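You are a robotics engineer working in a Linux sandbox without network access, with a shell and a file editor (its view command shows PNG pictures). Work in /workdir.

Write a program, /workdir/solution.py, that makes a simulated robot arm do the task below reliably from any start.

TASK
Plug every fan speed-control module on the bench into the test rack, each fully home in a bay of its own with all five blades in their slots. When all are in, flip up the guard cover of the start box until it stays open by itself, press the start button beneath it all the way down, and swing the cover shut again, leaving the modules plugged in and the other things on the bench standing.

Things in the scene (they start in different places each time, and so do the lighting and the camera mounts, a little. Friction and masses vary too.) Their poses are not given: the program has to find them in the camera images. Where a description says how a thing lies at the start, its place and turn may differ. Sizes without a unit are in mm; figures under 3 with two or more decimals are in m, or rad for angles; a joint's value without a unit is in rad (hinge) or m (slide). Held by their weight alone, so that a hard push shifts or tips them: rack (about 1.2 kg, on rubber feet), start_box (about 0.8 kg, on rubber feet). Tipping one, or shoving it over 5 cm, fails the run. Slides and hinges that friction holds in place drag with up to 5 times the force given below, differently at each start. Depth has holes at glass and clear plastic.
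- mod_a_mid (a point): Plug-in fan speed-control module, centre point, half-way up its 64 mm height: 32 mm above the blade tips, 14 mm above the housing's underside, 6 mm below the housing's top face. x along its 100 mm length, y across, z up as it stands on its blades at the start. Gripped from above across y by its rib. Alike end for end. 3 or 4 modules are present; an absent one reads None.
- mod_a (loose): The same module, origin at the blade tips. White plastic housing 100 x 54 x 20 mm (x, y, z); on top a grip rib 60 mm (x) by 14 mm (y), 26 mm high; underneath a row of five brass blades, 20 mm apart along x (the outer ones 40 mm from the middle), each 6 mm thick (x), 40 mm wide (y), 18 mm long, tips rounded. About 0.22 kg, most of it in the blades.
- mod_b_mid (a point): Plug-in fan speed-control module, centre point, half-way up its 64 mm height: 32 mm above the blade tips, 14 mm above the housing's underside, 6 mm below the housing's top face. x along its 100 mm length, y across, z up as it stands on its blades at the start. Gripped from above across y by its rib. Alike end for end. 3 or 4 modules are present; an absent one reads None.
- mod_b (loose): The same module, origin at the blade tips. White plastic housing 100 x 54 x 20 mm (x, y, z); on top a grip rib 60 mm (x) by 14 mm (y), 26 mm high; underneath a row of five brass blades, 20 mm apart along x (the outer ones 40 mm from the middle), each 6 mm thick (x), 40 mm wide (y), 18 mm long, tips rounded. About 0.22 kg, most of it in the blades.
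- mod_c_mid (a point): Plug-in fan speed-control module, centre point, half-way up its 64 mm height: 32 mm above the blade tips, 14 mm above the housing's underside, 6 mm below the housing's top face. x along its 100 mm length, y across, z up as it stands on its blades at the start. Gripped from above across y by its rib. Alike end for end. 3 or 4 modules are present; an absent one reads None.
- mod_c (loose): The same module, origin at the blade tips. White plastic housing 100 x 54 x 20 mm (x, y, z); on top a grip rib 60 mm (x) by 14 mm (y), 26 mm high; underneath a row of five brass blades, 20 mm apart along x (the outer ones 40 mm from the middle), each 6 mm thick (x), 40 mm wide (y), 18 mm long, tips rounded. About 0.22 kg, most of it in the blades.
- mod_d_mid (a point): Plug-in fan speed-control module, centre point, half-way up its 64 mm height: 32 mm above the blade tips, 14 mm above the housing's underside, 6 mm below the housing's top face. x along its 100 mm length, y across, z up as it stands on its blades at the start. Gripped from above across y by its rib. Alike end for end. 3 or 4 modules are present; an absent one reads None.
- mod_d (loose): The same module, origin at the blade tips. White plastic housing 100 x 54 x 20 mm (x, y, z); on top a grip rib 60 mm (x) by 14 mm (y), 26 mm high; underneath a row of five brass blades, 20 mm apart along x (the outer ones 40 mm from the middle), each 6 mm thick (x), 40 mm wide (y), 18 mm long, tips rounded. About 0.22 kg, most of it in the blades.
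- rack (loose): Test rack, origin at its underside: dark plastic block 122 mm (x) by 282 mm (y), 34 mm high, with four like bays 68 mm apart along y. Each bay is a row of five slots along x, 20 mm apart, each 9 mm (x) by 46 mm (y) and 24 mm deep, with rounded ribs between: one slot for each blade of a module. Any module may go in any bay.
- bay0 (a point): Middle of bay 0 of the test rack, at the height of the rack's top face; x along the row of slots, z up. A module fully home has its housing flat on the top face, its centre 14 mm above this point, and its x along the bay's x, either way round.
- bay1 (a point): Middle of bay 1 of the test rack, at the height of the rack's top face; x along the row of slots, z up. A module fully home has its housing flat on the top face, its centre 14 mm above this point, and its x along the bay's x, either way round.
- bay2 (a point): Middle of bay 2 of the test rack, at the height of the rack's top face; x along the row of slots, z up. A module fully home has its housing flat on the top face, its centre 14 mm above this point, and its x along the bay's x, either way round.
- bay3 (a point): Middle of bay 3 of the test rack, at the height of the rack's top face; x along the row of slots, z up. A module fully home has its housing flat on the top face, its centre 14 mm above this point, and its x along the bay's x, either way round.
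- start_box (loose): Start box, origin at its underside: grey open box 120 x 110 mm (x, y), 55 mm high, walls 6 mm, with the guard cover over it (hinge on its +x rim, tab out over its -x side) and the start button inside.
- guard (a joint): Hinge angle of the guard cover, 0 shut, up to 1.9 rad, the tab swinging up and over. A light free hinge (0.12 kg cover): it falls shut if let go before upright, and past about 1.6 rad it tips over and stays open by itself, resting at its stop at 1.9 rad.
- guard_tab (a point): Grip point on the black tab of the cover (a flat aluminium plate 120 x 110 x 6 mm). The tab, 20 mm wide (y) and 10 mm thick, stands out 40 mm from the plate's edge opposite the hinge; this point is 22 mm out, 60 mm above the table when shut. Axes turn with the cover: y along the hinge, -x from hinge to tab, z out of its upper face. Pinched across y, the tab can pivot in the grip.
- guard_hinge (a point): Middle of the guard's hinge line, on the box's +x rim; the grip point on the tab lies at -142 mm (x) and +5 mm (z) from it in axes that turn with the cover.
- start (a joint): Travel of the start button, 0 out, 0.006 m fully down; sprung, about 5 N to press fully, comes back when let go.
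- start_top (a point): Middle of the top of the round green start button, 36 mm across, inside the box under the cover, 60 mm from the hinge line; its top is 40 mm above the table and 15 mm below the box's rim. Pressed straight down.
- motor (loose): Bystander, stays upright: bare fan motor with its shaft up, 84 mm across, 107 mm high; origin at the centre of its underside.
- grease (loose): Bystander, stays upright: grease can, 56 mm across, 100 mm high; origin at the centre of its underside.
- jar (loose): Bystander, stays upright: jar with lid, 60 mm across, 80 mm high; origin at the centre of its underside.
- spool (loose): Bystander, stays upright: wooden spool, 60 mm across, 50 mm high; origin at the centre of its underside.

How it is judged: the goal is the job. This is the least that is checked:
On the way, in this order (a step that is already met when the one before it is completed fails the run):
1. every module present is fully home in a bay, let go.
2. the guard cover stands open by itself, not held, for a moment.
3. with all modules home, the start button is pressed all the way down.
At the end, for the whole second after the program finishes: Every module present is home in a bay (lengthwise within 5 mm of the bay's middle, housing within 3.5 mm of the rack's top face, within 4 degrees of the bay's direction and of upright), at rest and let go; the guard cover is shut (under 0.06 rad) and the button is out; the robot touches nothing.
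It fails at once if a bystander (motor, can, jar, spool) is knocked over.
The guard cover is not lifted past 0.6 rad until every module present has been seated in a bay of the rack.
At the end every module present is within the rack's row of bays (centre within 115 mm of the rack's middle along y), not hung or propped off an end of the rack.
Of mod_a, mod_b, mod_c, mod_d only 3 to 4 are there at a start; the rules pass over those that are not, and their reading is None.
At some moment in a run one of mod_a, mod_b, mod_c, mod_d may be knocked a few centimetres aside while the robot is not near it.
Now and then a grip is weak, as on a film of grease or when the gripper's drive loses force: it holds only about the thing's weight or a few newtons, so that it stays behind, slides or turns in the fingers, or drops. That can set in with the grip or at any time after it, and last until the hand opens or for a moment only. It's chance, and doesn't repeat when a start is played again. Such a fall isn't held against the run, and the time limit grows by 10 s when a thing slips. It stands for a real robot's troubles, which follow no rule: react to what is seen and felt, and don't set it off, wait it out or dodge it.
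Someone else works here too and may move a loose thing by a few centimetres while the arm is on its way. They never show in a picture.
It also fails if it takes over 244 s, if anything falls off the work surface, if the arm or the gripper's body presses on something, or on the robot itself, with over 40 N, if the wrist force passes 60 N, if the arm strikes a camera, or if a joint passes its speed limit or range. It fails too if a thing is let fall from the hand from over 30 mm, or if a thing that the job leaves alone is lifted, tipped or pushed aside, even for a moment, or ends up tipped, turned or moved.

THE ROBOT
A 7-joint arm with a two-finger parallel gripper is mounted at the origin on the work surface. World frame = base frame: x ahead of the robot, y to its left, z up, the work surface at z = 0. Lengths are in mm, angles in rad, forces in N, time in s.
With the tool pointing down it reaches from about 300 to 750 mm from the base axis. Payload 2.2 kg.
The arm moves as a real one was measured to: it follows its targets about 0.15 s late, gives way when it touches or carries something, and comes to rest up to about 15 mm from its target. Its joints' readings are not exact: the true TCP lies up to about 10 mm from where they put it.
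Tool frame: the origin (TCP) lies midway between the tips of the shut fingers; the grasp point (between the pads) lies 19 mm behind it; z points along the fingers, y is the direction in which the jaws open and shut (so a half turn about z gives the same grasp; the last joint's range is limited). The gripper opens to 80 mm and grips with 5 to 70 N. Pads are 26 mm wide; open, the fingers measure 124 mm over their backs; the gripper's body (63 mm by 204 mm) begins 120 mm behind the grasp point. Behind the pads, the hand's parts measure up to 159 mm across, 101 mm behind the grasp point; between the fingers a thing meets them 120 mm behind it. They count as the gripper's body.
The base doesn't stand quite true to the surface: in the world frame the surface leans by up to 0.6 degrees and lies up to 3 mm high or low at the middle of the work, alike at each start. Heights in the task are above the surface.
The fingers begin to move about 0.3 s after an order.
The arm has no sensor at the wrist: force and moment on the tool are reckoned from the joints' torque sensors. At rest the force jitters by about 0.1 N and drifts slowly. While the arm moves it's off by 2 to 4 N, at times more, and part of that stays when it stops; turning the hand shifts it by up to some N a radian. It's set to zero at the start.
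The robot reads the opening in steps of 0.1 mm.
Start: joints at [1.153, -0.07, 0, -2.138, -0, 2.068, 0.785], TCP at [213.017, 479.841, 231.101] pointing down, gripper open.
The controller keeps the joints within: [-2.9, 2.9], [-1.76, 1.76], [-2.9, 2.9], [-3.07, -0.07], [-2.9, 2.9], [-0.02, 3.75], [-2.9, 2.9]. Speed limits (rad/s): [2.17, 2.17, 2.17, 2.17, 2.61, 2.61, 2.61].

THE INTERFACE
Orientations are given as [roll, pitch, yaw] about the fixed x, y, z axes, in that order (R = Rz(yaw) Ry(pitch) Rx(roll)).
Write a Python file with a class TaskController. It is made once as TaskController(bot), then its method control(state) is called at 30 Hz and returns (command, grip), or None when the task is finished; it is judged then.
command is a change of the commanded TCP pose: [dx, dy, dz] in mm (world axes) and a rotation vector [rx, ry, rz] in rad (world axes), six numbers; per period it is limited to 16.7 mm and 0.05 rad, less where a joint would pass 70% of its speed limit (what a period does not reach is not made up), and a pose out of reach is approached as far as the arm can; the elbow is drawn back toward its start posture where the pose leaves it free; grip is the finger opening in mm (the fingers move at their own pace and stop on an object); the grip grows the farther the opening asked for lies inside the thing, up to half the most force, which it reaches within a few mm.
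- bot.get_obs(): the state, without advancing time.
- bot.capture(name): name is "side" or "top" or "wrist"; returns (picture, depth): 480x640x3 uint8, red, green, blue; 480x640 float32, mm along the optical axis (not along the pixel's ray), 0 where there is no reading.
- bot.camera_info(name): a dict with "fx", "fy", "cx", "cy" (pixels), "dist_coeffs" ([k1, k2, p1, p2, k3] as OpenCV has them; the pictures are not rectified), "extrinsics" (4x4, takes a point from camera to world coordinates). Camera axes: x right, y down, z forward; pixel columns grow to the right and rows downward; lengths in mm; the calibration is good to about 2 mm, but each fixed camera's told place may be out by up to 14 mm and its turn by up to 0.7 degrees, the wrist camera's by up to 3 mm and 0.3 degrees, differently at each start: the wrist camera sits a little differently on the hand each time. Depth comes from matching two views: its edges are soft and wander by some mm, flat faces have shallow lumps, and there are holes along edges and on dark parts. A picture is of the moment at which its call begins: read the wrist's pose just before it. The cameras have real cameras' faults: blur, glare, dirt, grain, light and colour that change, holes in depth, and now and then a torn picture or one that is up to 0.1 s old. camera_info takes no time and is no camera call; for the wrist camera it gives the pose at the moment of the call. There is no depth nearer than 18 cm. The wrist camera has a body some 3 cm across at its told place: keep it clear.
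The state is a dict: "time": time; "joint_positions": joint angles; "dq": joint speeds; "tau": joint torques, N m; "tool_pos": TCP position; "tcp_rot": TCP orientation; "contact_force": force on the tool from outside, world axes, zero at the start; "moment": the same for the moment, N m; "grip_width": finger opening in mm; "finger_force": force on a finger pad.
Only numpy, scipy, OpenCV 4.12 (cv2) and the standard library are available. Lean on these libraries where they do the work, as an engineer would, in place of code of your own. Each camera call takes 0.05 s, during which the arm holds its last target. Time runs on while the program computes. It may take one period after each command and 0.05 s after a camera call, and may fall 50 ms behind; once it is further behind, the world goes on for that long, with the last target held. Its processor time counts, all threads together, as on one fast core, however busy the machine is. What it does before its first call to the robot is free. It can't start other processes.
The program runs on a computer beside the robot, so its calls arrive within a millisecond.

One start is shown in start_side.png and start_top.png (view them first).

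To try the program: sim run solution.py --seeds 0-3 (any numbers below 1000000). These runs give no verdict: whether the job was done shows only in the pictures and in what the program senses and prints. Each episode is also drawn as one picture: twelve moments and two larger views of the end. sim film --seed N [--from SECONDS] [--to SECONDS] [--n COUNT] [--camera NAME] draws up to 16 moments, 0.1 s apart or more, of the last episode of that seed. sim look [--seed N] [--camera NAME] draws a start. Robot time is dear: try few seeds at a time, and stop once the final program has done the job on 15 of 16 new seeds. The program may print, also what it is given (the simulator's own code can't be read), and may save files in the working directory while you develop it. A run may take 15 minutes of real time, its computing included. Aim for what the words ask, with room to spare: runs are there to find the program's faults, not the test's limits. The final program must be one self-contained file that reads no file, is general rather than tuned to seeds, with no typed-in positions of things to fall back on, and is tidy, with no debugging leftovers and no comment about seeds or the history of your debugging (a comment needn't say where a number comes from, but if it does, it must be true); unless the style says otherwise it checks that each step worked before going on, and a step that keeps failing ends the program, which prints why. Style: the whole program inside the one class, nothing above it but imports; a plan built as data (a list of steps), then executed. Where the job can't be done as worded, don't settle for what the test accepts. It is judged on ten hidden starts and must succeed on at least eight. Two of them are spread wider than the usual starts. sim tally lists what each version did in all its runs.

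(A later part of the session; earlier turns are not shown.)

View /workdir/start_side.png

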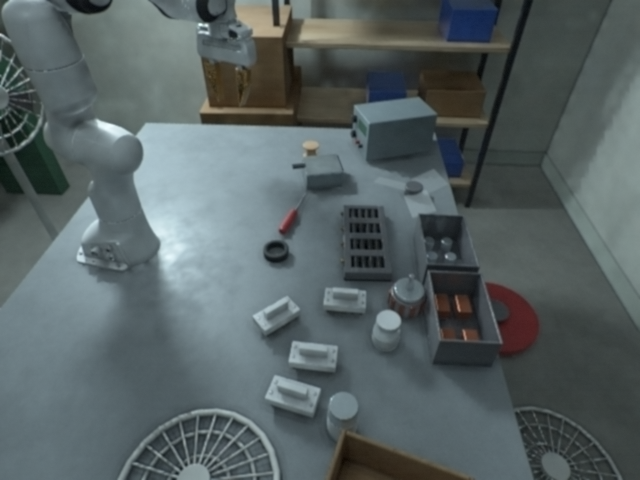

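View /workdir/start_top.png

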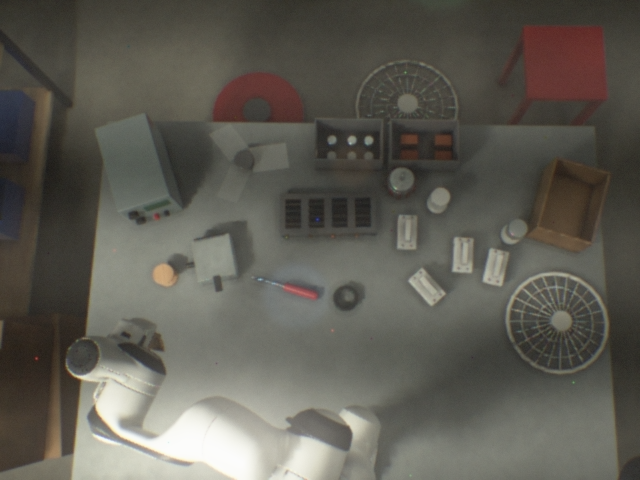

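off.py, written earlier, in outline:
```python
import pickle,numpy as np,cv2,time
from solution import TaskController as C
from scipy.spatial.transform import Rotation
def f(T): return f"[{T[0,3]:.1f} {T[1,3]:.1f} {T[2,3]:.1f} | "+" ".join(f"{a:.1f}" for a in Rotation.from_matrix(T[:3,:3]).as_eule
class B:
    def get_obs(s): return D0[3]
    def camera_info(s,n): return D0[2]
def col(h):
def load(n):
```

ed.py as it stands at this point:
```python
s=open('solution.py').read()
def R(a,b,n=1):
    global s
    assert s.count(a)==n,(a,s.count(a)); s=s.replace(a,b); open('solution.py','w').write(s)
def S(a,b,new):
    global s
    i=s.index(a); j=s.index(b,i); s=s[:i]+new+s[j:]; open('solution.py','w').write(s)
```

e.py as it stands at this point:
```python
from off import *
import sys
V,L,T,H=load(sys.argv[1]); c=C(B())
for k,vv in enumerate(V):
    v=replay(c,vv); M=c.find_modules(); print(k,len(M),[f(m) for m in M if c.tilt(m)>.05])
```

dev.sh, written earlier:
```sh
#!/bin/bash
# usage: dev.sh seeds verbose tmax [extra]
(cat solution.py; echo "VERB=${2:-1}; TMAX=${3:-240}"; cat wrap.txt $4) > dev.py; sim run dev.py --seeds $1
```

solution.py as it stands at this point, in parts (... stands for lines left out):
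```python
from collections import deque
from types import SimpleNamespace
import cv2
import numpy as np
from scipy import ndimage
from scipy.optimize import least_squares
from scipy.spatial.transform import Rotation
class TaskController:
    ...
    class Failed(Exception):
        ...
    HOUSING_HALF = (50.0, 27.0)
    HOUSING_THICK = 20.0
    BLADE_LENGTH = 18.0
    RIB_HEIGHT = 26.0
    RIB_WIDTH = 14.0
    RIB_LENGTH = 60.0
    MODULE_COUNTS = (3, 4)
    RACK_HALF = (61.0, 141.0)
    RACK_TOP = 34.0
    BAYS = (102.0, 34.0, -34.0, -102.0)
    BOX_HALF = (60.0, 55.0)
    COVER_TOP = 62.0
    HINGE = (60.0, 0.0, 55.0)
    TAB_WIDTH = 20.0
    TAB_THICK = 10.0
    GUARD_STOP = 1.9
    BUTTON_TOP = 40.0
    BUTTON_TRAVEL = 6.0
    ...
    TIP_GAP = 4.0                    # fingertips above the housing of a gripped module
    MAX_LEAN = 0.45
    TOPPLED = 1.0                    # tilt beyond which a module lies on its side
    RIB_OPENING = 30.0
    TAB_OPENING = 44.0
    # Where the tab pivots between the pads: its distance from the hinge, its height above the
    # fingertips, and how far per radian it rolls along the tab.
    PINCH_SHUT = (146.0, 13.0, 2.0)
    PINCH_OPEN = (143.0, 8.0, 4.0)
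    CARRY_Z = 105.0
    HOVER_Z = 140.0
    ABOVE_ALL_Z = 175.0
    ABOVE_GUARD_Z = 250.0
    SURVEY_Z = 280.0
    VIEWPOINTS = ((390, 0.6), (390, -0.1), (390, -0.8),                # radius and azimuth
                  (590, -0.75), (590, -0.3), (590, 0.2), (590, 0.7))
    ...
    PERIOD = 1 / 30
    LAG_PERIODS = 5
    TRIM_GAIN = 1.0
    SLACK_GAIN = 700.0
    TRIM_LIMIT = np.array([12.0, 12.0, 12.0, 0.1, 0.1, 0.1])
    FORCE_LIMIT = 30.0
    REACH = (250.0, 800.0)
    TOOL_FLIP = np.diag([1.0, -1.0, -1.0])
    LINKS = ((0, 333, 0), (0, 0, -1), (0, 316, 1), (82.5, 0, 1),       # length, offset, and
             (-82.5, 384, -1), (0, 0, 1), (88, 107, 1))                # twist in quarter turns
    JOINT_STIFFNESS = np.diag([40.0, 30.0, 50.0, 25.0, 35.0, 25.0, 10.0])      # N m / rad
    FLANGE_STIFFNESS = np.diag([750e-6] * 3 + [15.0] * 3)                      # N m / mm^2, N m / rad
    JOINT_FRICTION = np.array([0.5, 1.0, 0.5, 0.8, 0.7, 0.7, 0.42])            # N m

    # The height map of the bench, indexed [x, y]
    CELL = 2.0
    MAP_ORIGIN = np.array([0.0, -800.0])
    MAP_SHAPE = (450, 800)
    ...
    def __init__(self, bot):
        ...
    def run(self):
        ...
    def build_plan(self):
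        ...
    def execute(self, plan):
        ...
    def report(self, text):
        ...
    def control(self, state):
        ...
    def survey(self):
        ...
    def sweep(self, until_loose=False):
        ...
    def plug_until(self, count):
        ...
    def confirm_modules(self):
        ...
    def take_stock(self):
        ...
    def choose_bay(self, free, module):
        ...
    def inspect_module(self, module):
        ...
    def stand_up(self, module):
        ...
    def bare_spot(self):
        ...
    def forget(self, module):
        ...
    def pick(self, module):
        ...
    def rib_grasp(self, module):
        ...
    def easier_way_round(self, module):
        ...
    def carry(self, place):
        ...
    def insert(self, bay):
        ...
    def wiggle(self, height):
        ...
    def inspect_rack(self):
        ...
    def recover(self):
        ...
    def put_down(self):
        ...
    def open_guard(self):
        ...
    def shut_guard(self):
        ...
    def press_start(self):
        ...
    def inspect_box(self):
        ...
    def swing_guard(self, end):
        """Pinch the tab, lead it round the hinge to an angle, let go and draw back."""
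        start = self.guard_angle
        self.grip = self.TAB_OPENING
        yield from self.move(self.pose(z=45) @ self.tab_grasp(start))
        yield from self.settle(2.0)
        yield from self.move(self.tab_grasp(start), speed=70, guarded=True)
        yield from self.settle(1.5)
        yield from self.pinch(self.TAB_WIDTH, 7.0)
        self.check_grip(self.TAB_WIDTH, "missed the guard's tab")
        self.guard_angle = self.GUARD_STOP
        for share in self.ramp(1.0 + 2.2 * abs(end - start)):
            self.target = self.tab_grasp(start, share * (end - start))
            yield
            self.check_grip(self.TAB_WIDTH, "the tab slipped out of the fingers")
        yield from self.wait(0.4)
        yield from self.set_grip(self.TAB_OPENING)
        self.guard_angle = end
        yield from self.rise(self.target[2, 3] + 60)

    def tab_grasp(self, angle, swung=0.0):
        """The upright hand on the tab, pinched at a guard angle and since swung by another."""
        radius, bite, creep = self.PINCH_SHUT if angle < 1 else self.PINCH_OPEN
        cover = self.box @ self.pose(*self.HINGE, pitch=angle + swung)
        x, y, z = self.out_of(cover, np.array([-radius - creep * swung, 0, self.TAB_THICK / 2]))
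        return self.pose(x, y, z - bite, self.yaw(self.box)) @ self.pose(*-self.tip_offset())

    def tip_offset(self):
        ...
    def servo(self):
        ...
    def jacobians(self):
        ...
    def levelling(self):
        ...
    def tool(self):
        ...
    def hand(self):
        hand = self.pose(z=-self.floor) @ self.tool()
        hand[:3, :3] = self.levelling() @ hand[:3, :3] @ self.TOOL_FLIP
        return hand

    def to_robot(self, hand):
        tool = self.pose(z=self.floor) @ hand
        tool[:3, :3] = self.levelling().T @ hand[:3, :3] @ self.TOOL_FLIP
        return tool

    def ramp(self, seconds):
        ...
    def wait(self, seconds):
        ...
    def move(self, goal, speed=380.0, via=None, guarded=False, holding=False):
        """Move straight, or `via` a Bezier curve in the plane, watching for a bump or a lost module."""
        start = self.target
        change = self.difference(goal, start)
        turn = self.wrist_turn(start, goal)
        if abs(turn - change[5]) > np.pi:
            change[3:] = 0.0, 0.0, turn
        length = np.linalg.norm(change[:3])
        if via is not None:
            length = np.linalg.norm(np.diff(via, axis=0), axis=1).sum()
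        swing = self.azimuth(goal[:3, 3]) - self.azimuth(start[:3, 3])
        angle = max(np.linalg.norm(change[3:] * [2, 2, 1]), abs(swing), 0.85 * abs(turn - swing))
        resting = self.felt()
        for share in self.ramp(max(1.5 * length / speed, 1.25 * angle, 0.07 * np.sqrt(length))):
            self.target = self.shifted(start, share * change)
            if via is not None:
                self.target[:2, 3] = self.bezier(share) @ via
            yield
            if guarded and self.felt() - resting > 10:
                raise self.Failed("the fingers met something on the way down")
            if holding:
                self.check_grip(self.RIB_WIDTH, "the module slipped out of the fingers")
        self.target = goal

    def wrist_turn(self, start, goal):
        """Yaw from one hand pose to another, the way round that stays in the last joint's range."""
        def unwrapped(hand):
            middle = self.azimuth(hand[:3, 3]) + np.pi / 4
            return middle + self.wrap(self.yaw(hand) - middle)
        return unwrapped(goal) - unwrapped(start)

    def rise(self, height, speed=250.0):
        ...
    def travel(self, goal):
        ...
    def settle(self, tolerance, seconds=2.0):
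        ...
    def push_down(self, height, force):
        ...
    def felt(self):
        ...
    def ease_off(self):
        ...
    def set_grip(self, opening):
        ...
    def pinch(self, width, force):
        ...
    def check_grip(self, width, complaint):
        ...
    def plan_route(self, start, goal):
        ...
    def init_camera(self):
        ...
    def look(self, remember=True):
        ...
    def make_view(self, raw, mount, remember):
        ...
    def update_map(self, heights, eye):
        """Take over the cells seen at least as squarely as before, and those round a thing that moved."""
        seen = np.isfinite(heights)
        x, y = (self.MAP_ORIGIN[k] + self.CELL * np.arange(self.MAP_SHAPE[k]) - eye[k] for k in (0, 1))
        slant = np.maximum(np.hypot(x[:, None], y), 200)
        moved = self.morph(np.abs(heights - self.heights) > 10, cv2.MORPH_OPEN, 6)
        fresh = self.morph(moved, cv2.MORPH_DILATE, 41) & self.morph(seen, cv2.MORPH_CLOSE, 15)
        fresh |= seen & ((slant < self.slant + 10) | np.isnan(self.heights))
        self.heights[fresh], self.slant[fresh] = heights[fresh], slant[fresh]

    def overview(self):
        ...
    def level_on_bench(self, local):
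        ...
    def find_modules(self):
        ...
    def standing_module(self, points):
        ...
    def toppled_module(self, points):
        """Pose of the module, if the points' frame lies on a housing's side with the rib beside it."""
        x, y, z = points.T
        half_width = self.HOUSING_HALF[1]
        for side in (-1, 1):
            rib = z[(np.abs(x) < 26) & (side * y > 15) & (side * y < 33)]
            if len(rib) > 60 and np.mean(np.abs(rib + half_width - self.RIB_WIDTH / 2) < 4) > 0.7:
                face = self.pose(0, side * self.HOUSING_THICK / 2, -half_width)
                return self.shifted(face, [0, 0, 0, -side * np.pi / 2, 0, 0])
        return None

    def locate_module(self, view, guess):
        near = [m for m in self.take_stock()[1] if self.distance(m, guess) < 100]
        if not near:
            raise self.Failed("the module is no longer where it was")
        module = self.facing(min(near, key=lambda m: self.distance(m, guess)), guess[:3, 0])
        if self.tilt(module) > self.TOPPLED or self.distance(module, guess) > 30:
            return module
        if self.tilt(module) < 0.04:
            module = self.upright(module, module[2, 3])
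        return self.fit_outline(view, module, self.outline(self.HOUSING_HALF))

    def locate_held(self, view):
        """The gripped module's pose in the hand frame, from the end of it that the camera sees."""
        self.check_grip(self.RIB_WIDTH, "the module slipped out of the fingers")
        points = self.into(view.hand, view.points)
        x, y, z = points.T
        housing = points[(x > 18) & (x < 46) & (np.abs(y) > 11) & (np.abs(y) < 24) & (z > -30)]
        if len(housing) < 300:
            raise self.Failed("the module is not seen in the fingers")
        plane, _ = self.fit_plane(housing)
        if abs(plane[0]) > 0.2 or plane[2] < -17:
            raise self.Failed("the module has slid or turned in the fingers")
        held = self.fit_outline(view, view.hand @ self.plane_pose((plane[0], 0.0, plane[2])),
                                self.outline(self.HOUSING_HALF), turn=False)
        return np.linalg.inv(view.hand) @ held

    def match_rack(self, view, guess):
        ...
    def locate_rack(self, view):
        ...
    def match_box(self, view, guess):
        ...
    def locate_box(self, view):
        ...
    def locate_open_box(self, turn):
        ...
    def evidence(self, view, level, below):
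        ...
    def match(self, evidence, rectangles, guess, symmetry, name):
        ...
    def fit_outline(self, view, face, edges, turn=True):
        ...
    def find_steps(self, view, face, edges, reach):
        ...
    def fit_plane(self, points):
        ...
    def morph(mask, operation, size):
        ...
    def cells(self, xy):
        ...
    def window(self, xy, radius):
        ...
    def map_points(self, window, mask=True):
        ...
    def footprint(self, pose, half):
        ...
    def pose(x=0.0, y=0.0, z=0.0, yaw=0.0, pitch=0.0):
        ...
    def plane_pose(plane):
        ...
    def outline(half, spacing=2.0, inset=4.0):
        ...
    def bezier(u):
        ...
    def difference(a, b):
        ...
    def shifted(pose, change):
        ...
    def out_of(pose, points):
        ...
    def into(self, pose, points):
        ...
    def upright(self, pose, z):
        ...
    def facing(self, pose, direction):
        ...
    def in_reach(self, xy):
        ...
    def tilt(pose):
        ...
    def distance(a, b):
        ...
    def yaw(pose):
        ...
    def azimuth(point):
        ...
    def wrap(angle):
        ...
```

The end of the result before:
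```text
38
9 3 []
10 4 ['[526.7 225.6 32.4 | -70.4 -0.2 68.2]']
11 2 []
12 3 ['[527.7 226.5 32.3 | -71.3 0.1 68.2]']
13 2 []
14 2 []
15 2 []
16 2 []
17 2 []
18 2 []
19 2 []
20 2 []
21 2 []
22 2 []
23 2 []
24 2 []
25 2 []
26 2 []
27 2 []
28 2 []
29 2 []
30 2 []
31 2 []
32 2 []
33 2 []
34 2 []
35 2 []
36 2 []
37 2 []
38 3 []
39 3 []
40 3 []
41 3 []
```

```bash
cd /workdir; cat > g.py <<'E'
from off import *
from scipy import ndimage
out=[]
for n,ks,p in (('d/r20180_2842.pk',(11,13,14),[530,230]),('d/r19583_d978.pk',(30,37,44),[530,230])):
  c=C(B())
  for k,v in enumerate(load(n)[0][:ks[-1]+1]):
    replay(c,v)
    if k in ks:
        h=c.heights[c.window(np.array(p),80)]; kn=np.isfinite(h); q=np.ones((3,3),np.uint8)
        top=cv2.dilate(np.where(kn,h,np.float32(-1e3)),q); bo=cv2.erode(np.where(kn,h,np.float32(1e3)),q); m=kn&(top-bo<6)&(bo>47)
        out.append(cv2.resize(np.vstack([col(h*2-30),col(np.where(m,h,np.nan))]),None,fx=4,fy=4,interpolation=0))
cv2.imwrite('m.png',np.hstack(out))
E
python3 g.py
```

View /workdir/m.png

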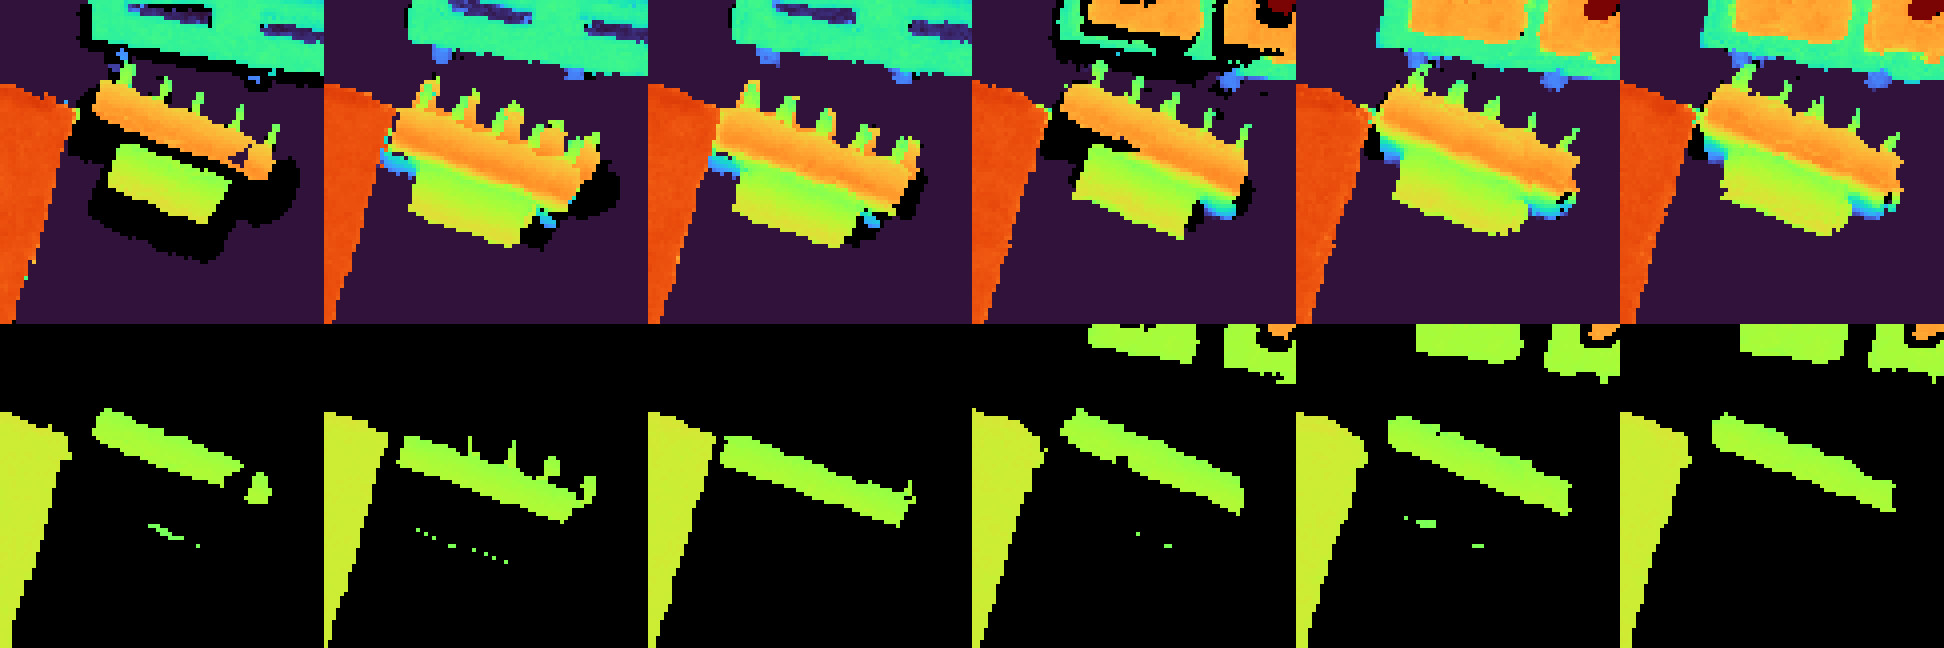

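```bash
cd /workdir; python3 - <<'E'
from ed import *
S("        x, y, z = points.T\n        half_width","    def locate_module",'''        x, y, _ = points.T
        half_width = self.HOUSING_HALF[1]
        for side in (-1, 1):
            rib = points[(np.abs(x) < 26) & (side * y > 15) & (side * y < 33)]
            if len(rib) < 60:
                continue
            (_, slope, height), inliers = self.fit_plane(rib)
            if inliers.mean() > 0.6 and abs(slope) < 0.3 and abs(height + half_width - self.RIB_WIDTH / 2) < 5:
                face = self.plane_pose((0, slope, 0)) @ self.pose(0, side * self.HOUSING_THICK / 2, -half_width)
                return self.shifted(face, [0, 0, 0, -side * np.pi / 2, 0, 0])
        return None

''')
S("        slant = np.maximum(np.hypot","        fresh |= seen",'''        aside = np.hypot(x[:, None], y)
        slant = np.maximum(aside, 200)
        moved = self.morph(np.abs(heights - self.heights) > 10, cv2.MORPH_OPEN, 6)
        fresh = (self.morph(moved, cv2.MORPH_DILATE, 41) | (aside < 110)) & self.morph(seen, cv2.MORPH_CLOSE, 15)
''')
s=open('inj.txt').read()
a=s.index('s.faults=[(0'); b=s.index('\n',a)
s=s[:a]+"s.faults=[(-60,-20,1.2)]"+s[b:]
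open('inj.txt','w').write(s)
E
python3 e.py d/r19583_d978.pk | sed -n '11,70p' | grep -c '\[\]'; python3 e.py d/r20180_2842.pk | sed -n '10,20p'; for f in d/r19142*; do python3 e.py $f | grep -v '\[\]'; done; ./dev.sh 6-7 1 240 inj.txt | grep -vE ' (settle|rack|held) '
```

```text
18
9 3 []
10 4 ['[526.3 225.7 32.8 | -69.3 -0.2 68.2]']
11 2 []
12 3 ['[526.7 226.9 33.3 | -67.6 0.1 68.2]']
13 3 ['[516.3 235.4 32.9 | -68.5 0.0 70.0]']
14 3 ['[514.6 234.2 33.0 | -68.9 0.1 69.4]']
15 2 []
16 2 []
17 2 []
18 2 []
19 2 []
seed 6: ran (163.39 s, 1.69 s of it while the program computed)
  peaks (forces smoothed over 0.04 s; joint_speed as a share of its limit): {'wrist_N': 16.82, 'joint_speed': 0.48}; upsets: ['mod_a knocked at 17.7 s']
  printed:
    d/r20905_cdbb.pk
      14.1 s  survey the bench: done
       18.0 v7 mod [674.9 -135.9 38.2 | -0.3 0.0 20.0] [678.0 -135.0 38.2 | 0.0 0.0 19.3] clear 46.0
      28.5 s  plug in module 1, try 1: INJECT (-60, -20, 1.2)
       35.2 v12 mod [528.9 227.2 32.7 | -69.5 0.3 71.6] [528.0 226.6 33.3 | -67.5 -0.5 73.3] clear 9.0
       47.9 v12 push 8.1 above -1.4 [-0.6  1.5  9.3]
       53.4 v13 mod [362.0 298.0 0.0 | 0.0 0.0 73.3] [384.4 296.7 38.0 | 0.0 0.0 78.4] clear 33.0
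       54.3 v14 mod [384.4 296.7 38.0 | 0.0 0.0 78.4] [384.9 296.7 38.1 | 0.0 0.0 78.1] clear 33.0
       67.0 v18 push 10.3 above -0.5 [-0.   0.6  9.1]
      69.7 s  plug in module 1: done
       72.7 v20 mod [396.1 -355.4 37.7 | 0.1 0.1 -29.7] [414.3 -294.5 38.1 | 0.3 -0.1 -26.6] clear 115.0
       73.6 v21 mod [414.3 -294.5 38.1 | 0.3 -0.1 -26.6] [415.1 -294.2 38.0 | 0.0 0.0 -25.7] clear 114.0
       87.8 v25 push 10.6 above -0.4 [-0.1 -0.5  9.2]
      90.5 s  plug in module 2: done
       93.6 v27 mod [526.0 -405.3 38.1 | 0.3 0.1 -69.4] [528.0 -404.9 38.1 | 0.0 0.0 -65.9] clear 35.0
       108.6 v31 push 10.2 above -0.4 [-0.2 -1.1  8.4]
     111.2 s  plug in module 3: done
     127.2 s  confirm that no module is left: done
       128.9 v41 box [512.3 347.0 0.0 | 0.0 0.0 -16.3] 0.0
       139.6 v41 tabforce [-2.1 -1.1 -0.7]
       141.4 v42 box [511.0 345.0 0.0 | 0.0 0.0 -16.0] 1.9
     141.4 s  open the guard: done
       141.9 v43 box [511.1 344.8 0.0 | 0.0 0.0 -16.2] 1.9
       146.2 v43 push 15.8 above -0.2 [ 0.  -0.4 16.3]
     148.3 s  press start: done
       149.0 v44 box [511.9 345.9 0.0 | 0.0 0.0 -16.0] 1.9
       160.2 v44 tabforce [-4.1  0.5  0.3]
       162.0 v45 box [519.0 343.3 0.0 | 0.0 0.0 -15.6] 0.0
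     162.0 s  shut the guard: done
    count 3 tip [ 0.  -0.5  2.5]
seed 7: ran (163.02 s, 1.68 s of it while the program computed)
  peaks (forces smoothed over 0.04 s; joint_speed as a share of its limit): {'wrist_N': 16.57, 'joint_speed': 0.76}; upsets: ['mod_b knocked at 27.1 s']
  printed:
    d/r20905_2980.pk
      14.1 s  survey the bench: done
       18.3 v7 mod [576.3 -179.0 38.4 | -0.2 -0.1 32.3] [578.7 -178.9 38.6 | 0.0 0.0 30.9] clear 67.0
      28.7 s  plug in module 1, try 1: INJECT (-60, -20, 1.2)
       35.5 v12 mod [583.9 173.4 33.4 | -70.2 0.4 71.0] [584.5 171.2 33.4 | -68.4 -0.1 71.6] clear 19.0
       48.2 v12 push 8.0 above -0.1 [-0.4 -0.3  7.8]
       53.4 v13 mod [470.0 82.0 0.0 | 0.0 0.0 71.6] [496.6 76.6 38.5 | 0.0 0.0 74.9] clear -
       54.2 v14 mod [496.6 76.6 38.5 | 0.0 0.0 74.9] [496.5 76.9 38.5 | 0.0 0.0 74.7] clear -
       65.7 v18 push 10.4 above 0.1 [-0.2  1.   9.3]
      68.3 s  plug in module 1: done
       71.0 v20 mod [600.1 -344.0 38.6 | -0.1 -0.2 33.7] [598.8 -343.6 38.7 | 0.0 0.0 32.4] clear 33.0
       84.1 v24 push 10.2 above 0.3 [-0.1 -0.7  8.3]
      86.7 s  plug in module 2: done
       89.8 v26 mod [443.7 -400.6 38.4 | -0.4 0.1 -14.7] [446.0 -399.4 38.6 | 0.0 0.0 -13.4] clear 44.0
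    NO LOW ROUTE 95.375
       103.5 v30 push 10.3 above 0.1 [-0.3 -0.5  9.3]
     106.0 s  plug in module 3: done
       108.9 v32 mod [425.9 -301.9 38.6 | -0.3 -0.1 -95.4] [428.9 -302.9 38.6 | 0.0 0.0 -95.0] clear -
       123.2 v36 push 10.1 above 0.2 [-0.8 -0.1  9.9]
     125.8 s  plug in module 4: done
     125.8 s  confirm that no module is left: done
       128.2 v38 box [537.2 392.2 0.0 | 0.0 0.0 20.6] 0.0
       139.3 v38 tabforce [-1.1  0.4 -0.1]
       141.4 v39 box [536.8 389.7 0.0 | 0.0 0.0 20.6] 1.9
     141.4 s  open the guard: done
       142.1 v40 box [537.0 389.7 0.0 | 0.0 0.0 20.7] 1.9
       146.3 v40 push 15.9 above 1.5 [-0.2 -0.2 16.4]
     148.4 s  press start: done
       149.3 v41 box [537.0 390.3 0.0 | 0.0 0.0 20.8] 1.9
       159.9 v41 tabforce [0.6 2.7 1.4]
       161.6 v42 box [537.6 391.5 0.0 | 0.0 0.0 21.0] 0.0
     161.6 s  shut the guard: done
    count 4 tip [ 0.   1.5 -1. ]
seed 6 drawn, picture: /workdir/pics/film_16_6.png
seed 7 drawn, picture: /workdir/pics/film_16_7.png
2 run
```

```bash
cd /workdir; python3 - <<'E'
from off import *
import glob
V,L,T,H=load('d/r20905_2980.pk')
for l in L:
    r=abs(l[0]['dq'])/[2.17,2.17,2.17,2.17,2.61,2.61,2.61]
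    if r.max()>.62: print(l[0]['time'],r,f(l[1]),l[0]['joint_positions'])
c=C(B())
for n in sorted(glob.glob('d/r*')):
    V,L,T,H=load(n); o=[]
    for v in V[:7]:
        d=cv2.remap(v['raw'].astype(np.float32),*c.rectify,0); m=(d>0)&(d<200); P=c.out_of(v['mount'],c.rays[m]*d[m][:,None])*[1,-1,-1]
        P=P[(P[:,2]>8)&(P[:,2]<18)&(P[:,0]>3)]; o.append([np.percentile(P[:,0],70),(np.median(P[P[:,1]>0,1])+np.median(P[P[:,1]<0,1]))/2])
    print(n,np.mean(o,0),np.std(o,0),[t.split('box')[1][:14] for t in T if 'box' in t][-2:])
E
```

```text
140.6083 [0.04 0.49 0.   0.65 0.   0.1  0.04] [508.4 381.3 249.7 | 0.0 0.0 20.6] [ 0.64  0.44  0.   -1.31 -0.02  1.82  1.06]
140.6417 [0.04 0.46 0.   0.7  0.   0.09 0.04] [504.8 379.9 249.9 | 0.0 0.0 20.6] [ 0.64  0.41  0.   -1.36 -0.02  1.83  1.06]
140.675 [0.04 0.42 0.   0.75 0.   0.09 0.03] [502.1 378.9 249.9 | 0.0 0.0 20.6] [ 0.64  0.37  0.   -1.41 -0.02  1.84  1.06]
140.7083 [0.03 0.37 0.   0.76 0.   0.13 0.03] [500.4 378.3 250.0 | 0.0 0.0 20.6] [ 0.64  0.35  0.   -1.46 -0.02  1.85  1.07]
140.7417 [0.03 0.31 0.   0.71 0.   0.17 0.03] [499.8 378.1 250.0 | 0.0 0.0 20.6] [ 0.65  0.32  0.   -1.52 -0.02  1.86  1.07]
150.0583 [0.04 0.45 0.   0.63 0.01 0.16 0.04] [627.6 423.1 229.0 | 0.0 0.0 20.7] [ 0.62  0.46 -0.02 -1.39 -0.01  1.91  1.04]
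150.0917 [0.04 0.45 0.   0.64 0.01 0.17 0.03] [632.3 424.9 228.2 | 0.0 0.0 20.8] [ 0.62  0.5  -0.02 -1.34 -0.01  1.89  1.04]
150.125 [0.04 0.45 0.   0.65 0.01 0.19 0.03] [636.1 426.3 227.6 | 0.0 0.0 20.8] [ 0.62  0.53 -0.02 -1.3  -0.01  1.88  1.03]
150.1583 [0.04 0.44 0.   0.66 0.01 0.2  0.03] [638.9 427.3 227.1 | 0.0 0.0 20.8] [ 0.61  0.56 -0.02 -1.25 -0.01  1.86  1.03]
150.1917 [0.03 0.43 0.   0.66 0.01 0.21 0.03] [640.7 428.0 226.8 | 0.0 0.0 20.8] [ 0.61  0.59 -0.02 -1.2  -0.01  1.84  1.03]
150.225 [0.03 0.42 0.   0.65 0.   0.22 0.02] [641.3 428.2 226.7 | 0.0 0.0 20.8] [ 0.61  0.62 -0.02 -1.16 -0.01  1.82  1.03]
150.2583 [0.03 0.4  0.   0.63 0.   0.22 0.02] [641.3 428.2 226.7 | 0.0 0.0 20.8] [ 0.61  0.65 -0.02 -1.11 -0.01  1.8   1.03]
d/r19142_57e9.pk [12.56  0.27] [0.06 0.15] [' [416.5 374.4 ', ' [417.0 374.9 ']
d/r19142_dd5d.pk [12.83  0.35] [0.07 0.07] [' [460.9 471.3 ', ' [456.0 471.0 ']
d/r19583_63f0.pk [14.06 -0.07] [0.05 0.18] []
d/r19583_d978.pk [12.01 -0.69] [0.08 0.2 ] []
d/r20180_2842.pk [12.01 -0.69] [0.08 0.2 ] []
d/r20181_b76b.pk [14.06 -0.07] [0.05 0.18] [' [436.3 289.0 ', ' [429.3 287.6 ']
d/r20905_2980.pk [11.38  1.24] [0.07 0.14] [' [537.0 390.3 ', ' [537.6 391.5 ']
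d/r20905_cdbb.pk [12.01 -0.69] [0.08 0.2 ] [' [511.9 345.9 ', ' [519.0 343.3 ']
```

```bash
cd /workdir; python3 - <<'E'
from ed import *
R("(143.0, 8.0, 4.0)","(143.0, 9.0, 3.0)")
R('''        self.grip = self.TAB_OPENING
        yield from self.move(self.pose(z=45) @ self.tab_grasp(start))''','''        for lean in np.arange(0, 0.6, 0.05):     # a far box is reached with the hand leaning back
            if self.elbow_bend(self.wrist(self.pose(z=50) @ self.tab_grasp(self.GUARD_STOP, lean))) > 0.8:
                break
        self.grip = self.TAB_OPENING
        yield from self.move(self.pose(z=50) @ self.tab_grasp(start, lean))''')
R("self.tab_grasp(start), speed","self.tab_grasp(start, lean), speed")
R("self.tab_grasp(start, share","self.tab_grasp(start, lean, share")
R("self.rise(self.target[2, 3] + 60)","self.rise(self.target[2, 3] + 55, speed=120)")
R('''angle, swung=0.0):
        """The upright hand''','''angle, lean, swung=0.0):
        """The hand''')
R("        return self.pose(x, y, z - bite, self.yaw(self.box)) @ self.pose(*-self.tip_offset())","        return self.pose(x, y, z, self.yaw(self.box), -lean) @ self.pose(z=-bite) @ self.pose(*-self.tip_offset())")
R('''        resting = self.felt()
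        for share in self.ramp(max(1.5 * length / speed, 1.25 * angle, 0.07 * np.sqrt(length))):''','''        shares = self.ramp(1.0)[:, None]
        bends = self.elbow_bend((1 - shares) * self.wrist(start) + shares * self.wrist(goal))
        elbow_time = np.abs(np.diff(bends)).max() / self.PERIOD / 1.2
        resting = self.felt()
        for share in self.ramp(max(1.5 * length / speed, 1.25 * angle, elbow_time, 0.07 * np.sqrt(length))):''')
R('''    def wrist_turn(''','''    def wrist(self, hand):
        return hand[:3, 3] + self.HAND_LENGTH * hand[:3, 2]

    def elbow_bend(self, wrist):
        """How far the elbow is from straight when the last joint is at a point."""
        span = np.hypot(np.linalg.norm(wrist[..., :2], axis=-1) - self.LINKS[6][0], wrist[..., 2] - self.LINKS[0][1])
        return 2 * np.arccos(np.minimum(span / self.ARM_LENGTH, 0.99))

    def wrist_turn(''')
R("    JOINT_STIFFNESS =","    ARM_LENGTH = 719.0\n    HAND_LENGTH = 312.0\n    JOINT_STIFFNESS =")
import ed
ed.s=ed.s.replace("self.lean","self.level"); open('solution.py','w').write(ed.s)
E
sed -i 's/self.level = np.zeros(3)      #/self.level = np.zeros(3)     #/' solution.py; sed -i 's/s\.lean/s.level/' wrap.txt; sed -i 's/c\.lean/c.level/' off.py; ./dev.sh 100-105 1 240 > o.txt;  grep -vE ' (settle|rack|held|mod) |: done' o.txt; grep -o 'clear.*' o.txt | xargs
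```

```text
seed 100: ran (125.22 s, 1.72 s of it while the program computed)
  peaks (forces smoothed over 0.04 s; joint_speed as a share of its limit): {'wrist_N': 15.95, 'joint_speed': 0.46}; upsets: ['mod_d knocked at 7.1 s']
  printed:
    d/r21207_763e.pk
       30.1 v11 push 10.4 above -0.3 [ 0.2 -0.9 11.5]
       47.5 v17 push 10.4 above 0.1 [-0.4 -1.4  8.9]
       66.0 v23 push 10.6 above -0.3 [-0.2 -1.3  9.4]
       84.3 v29 push 10.5 above -0.2 [-0.4 -0.6  9.9]
       89.5 v31 box [428.7 390.8 0.0 | 0.0 0.0 21.3] 0.001
       100.3 v31 tabforce [-0.6  0.2  0.3]
       102.3 v32 box [427.8 389.1 0.0 | 0.0 0.0 21.1] 1.9
       102.8 v33 box [428.0 389.0 0.0 | 0.0 0.0 20.9] 1.9
       107.5 v33 push 16.1 above 0.9 [ 0.2 -0.1 14.2]
       110.4 v34 box [427.1 389.7 0.0 | 0.0 0.0 21.1] 1.9
       122.0 v34 tabforce [ 1.6 -0.5 -0.1]
       123.8 v35 box [428.6 390.4 0.0 | 0.0 0.0 21.3] 0.001
    count 4 tip [ 0.   0.7 -0.2]
seed 101: ran (129.51 s, 1.57 s of it while the program computed)
  peaks (forces smoothed over 0.04 s; joint_speed as a share of its limit): {'wrist_N': 16.67, 'joint_speed': 0.5}; upsets: ['mod_a knocked at 32.0 s']
  printed:
    d/r21207_3343.pk
       29.8 v11 push 10.4 above -0.6 [-0.3 -0.5  9.9]
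       50.2 v17 push 10.3 above -0.5 [ 0.1 -0.7  9.1]
       69.0 v23 push 10.2 above -1.0 [ 0.4 -1.4  8.7]
       89.4 v29 push 9.9 above -0.7 [ 0.2 -1.3  9.3]
       94.2 v31 box [446.5 274.1 0.0 | 0.0 0.0 27.4] 0.001
       105.1 v31 tabforce [-1.5  1.  -0. ]
       107.4 v32 box [445.6 272.7 0.0 | 0.0 0.0 27.6] 1.9
       107.9 v33 box [445.6 272.4 0.0 | 0.0 0.0 27.5] 1.9
       112.0 v33 push 16.3 above -0.1 [ 0.2  0.3 13.2]
       114.8 v34 box [446.4 272.8 0.0 | 0.0 0.0 27.6] 1.9
       126.1 v34 tabforce [-2.  -1.1  0.6]
       128.1 v35 box [451.5 275.6 0.0 | 0.0 0.0 27.7] 0.001
    count 4 tip [0.  0.2 1.6]
seed 102: ran (134.34 s, 1.79 s of it while the program computed)
  peaks (forces smoothed over 0.04 s; joint_speed as a share of its limit): {'wrist_N': 16.81, 'joint_speed': 0.46}; upsets: ['mod_b knocked at 9.4 s', 'mod_a was moved 26 mm at 17.1 s']
  printed:
    d/r21207_e24a.pk
      23.3 s  plug in module 1, try 1: the module slipped out of the fingers
       41.7 v16 push 9.3 above -0.4 [-0.  -1.4  9.2]
       59.2 v22 push 10.7 above -0.4 [-0.2 -1.2 10.5]
       77.5 v28 push 9.7 above -3.9 [ 0.9 -1.5 11.4]
       99.0 v38 box [399.3 461.3 0.0 | 0.0 0.0 37.1] 0.001
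       109.7 v38 tabforce [-2.5 -0.  -1.4]
       111.7 v39 box [399.5 459.0 0.0 | 0.0 0.0 37.0] 1.9
       112.2 v40 box [400.0 460.0 0.0 | 0.0 0.0 36.9] 1.9
       116.5 v40 push 15.8 above -0.2 [ 0.7  0.5 16.4]
       119.5 v41 box [399.0 460.0 0.0 | 0.0 0.0 37.1] 1.9
       131.1 v41 tabforce [-2.8  0.4 -0.2]
       132.9 v42 box [402.9 463.0 0.0 | 0.0 0.0 37.7] 0.0
    count 3 tip [ 0.   0.8 -2.2]
seed 103: ran (139.02 s, 1.77 s of it while the program computed)
  peaks (forces smoothed over 0.04 s; joint_speed as a share of its limit): {'wrist_N': 16.55, 'joint_speed': 0.55}; upsets: ['mod_a was moved 18 mm at 16.8 s', 'mod_c knocked at 20.3 s']
  printed:
    d/r21207_adfa.pk
       29.9 v11 push 10.8 above -0.1 [ 0.2 -0.9  7.1]
       46.8 v17 push 10.4 above -0.3 [ 0.2 -1.1  8.6]
       66.7 v23 push 10.5 above -0.2 [ 0.1 -1.1  7.8]
       98.0 v34 push 10.7 above -0.4 [-0.9 -0.3  9.2]
       102.8 v36 box [474.3 355.3 0.0 | 0.0 0.0 1.2] 0.001
       113.5 v36 tabforce [-1.5 -0.3  0.9]
       115.5 v37 box [473.5 353.7 0.0 | 0.0 0.0 1.8] 1.9
       116.0 v38 box [473.0 353.1 0.0 | 0.0 0.0 1.6] 1.9
       121.1 v38 push 16.0 above 0.7 [ 0.3 -0.2 16.4]
       124.0 v39 box [473.2 354.1 0.0 | 0.0 0.0 1.8] 1.9
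       135.7 v39 tabforce [1.  1.  0.5]
       137.6 v40 box [472.2 354.9 0.0 | 0.0 0.0 2.0] 0.001
    count 4 tip [ 0.  -0.9 -0.5]
seed 104: ran (124.33 s, 2.02 s of it while the program computed)
  peaks (forces smoothed over 0.04 s; joint_speed as a share of its limit): {'wrist_N': 16.08, 'joint_speed': 0.47}; upsets: ['mod_a knocked at 25.2 s']
  printed:
    d/r21456_794b.pk
       30.6 v12 push 10.2 above -0.2 [-0.9 -0.2  9.8]
       49.4 v18 push 10.5 above -0.3 [-1.  -1.5 10.1]
       67.1 v24 push 10.8 above 0.0 [-1.1 -1.1  7.6]
       84.5 v30 push 10.6 above -0.0 [-0.4 -1.1  8.8]
       89.6 v32 box [508.6 355.2 0.0 | 0.0 0.0 -10.2] 0.001
       100.4 v32 tabforce [-1.8  0.4  0.3]
       102.4 v33 box [507.8 353.8 0.0 | 0.0 0.0 -10.1] 1.9
       102.8 v34 box [507.6 353.5 0.0 | 0.0 0.0 -10.1] 1.9
       107.0 v34 push 15.9 above 0.4 [ 0.1 -0.4 15.3]
       109.8 v35 box [507.0 354.0 0.0 | 0.0 0.0 -10.1] 1.9
       121.2 v35 tabforce [-0.8  1.2  0.9]
       122.9 v36 box [503.7 355.6 0.0 | 0.0 0.0 -9.9] 0.001
    count 4 tip [0.  1.2 0.5]
seed 105: ran (124.76 s, 1.61 s of it while the program computed)
  peaks (forces smoothed over 0.04 s; joint_speed as a share of its limit): {'wrist_N': 17.11, 'joint_speed': 0.55}; upsets: ['mod_a was moved 29 mm at 17.2 s', 'mod_b knocked at 33.8 s']
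  printed:
    d/r21457_0644.pk
       31.6 v12 push 10.2 above -0.4 [-0.5 -0.9  8.8]
       49.1 v18 push 10.9 above -0.4 [-0.2 -1.1  8. ]
       68.7 v24 push 10.5 above -0.6 [-0.3 -0.4  7.8]
       89.9 v34 box [409.4 332.7 0.0 | 0.0 0.0 28.2] 0.0
       100.6 v34 tabforce [-2.2  0.5 -1.3]
       102.9 v35 box [408.3 331.2 0.0 | 0.0 0.0 28.9] 1.9
       103.4 v36 box [409.2 330.9 0.0 | 0.0 0.0 29.1] 1.9
       107.5 v36 push 16.4 above 0.2 [ 0.1  0.2 13.9]
       110.3 v37 box [408.7 331.5 0.0 | 0.0 0.0 28.8] 1.9
       121.5 v37 tabforce [-4.3  2.2 -1.2]
       123.3 v38 box [413.9 334.7 0.0 | 0.0 0.0 29.3] 0.001
    count 3 tip [ 0.  -2.   0.5]
seed 100 drawn, picture: /workdir/pics/film_22_100.png
seed 101 drawn, picture: /workdir/pics/film_22_101.png
seed 102 drawn, picture: /workdir/pics/film_22_102.png
seed 103 drawn, picture: /workdir/pics/film_22_103.png
seed 104 drawn, picture: /workdir/pics/film_22_104.png
seed 105 drawn, picture: /workdir/pics/film_22_105.png
6 run
clear 125.0 clear 43.0 clear 30.0 clear 74.0 clear 77.0 clear 124.0 clear 67.0 clear - clear 66.0 clear 62.0 clear 91.0 clear - clear 79.0 clear - clear - clear 86.0 clear 62.0 clear 34.0 clear 101.0 clear 100.0 clear 102.0 clear 27.0 clear 45.0
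```

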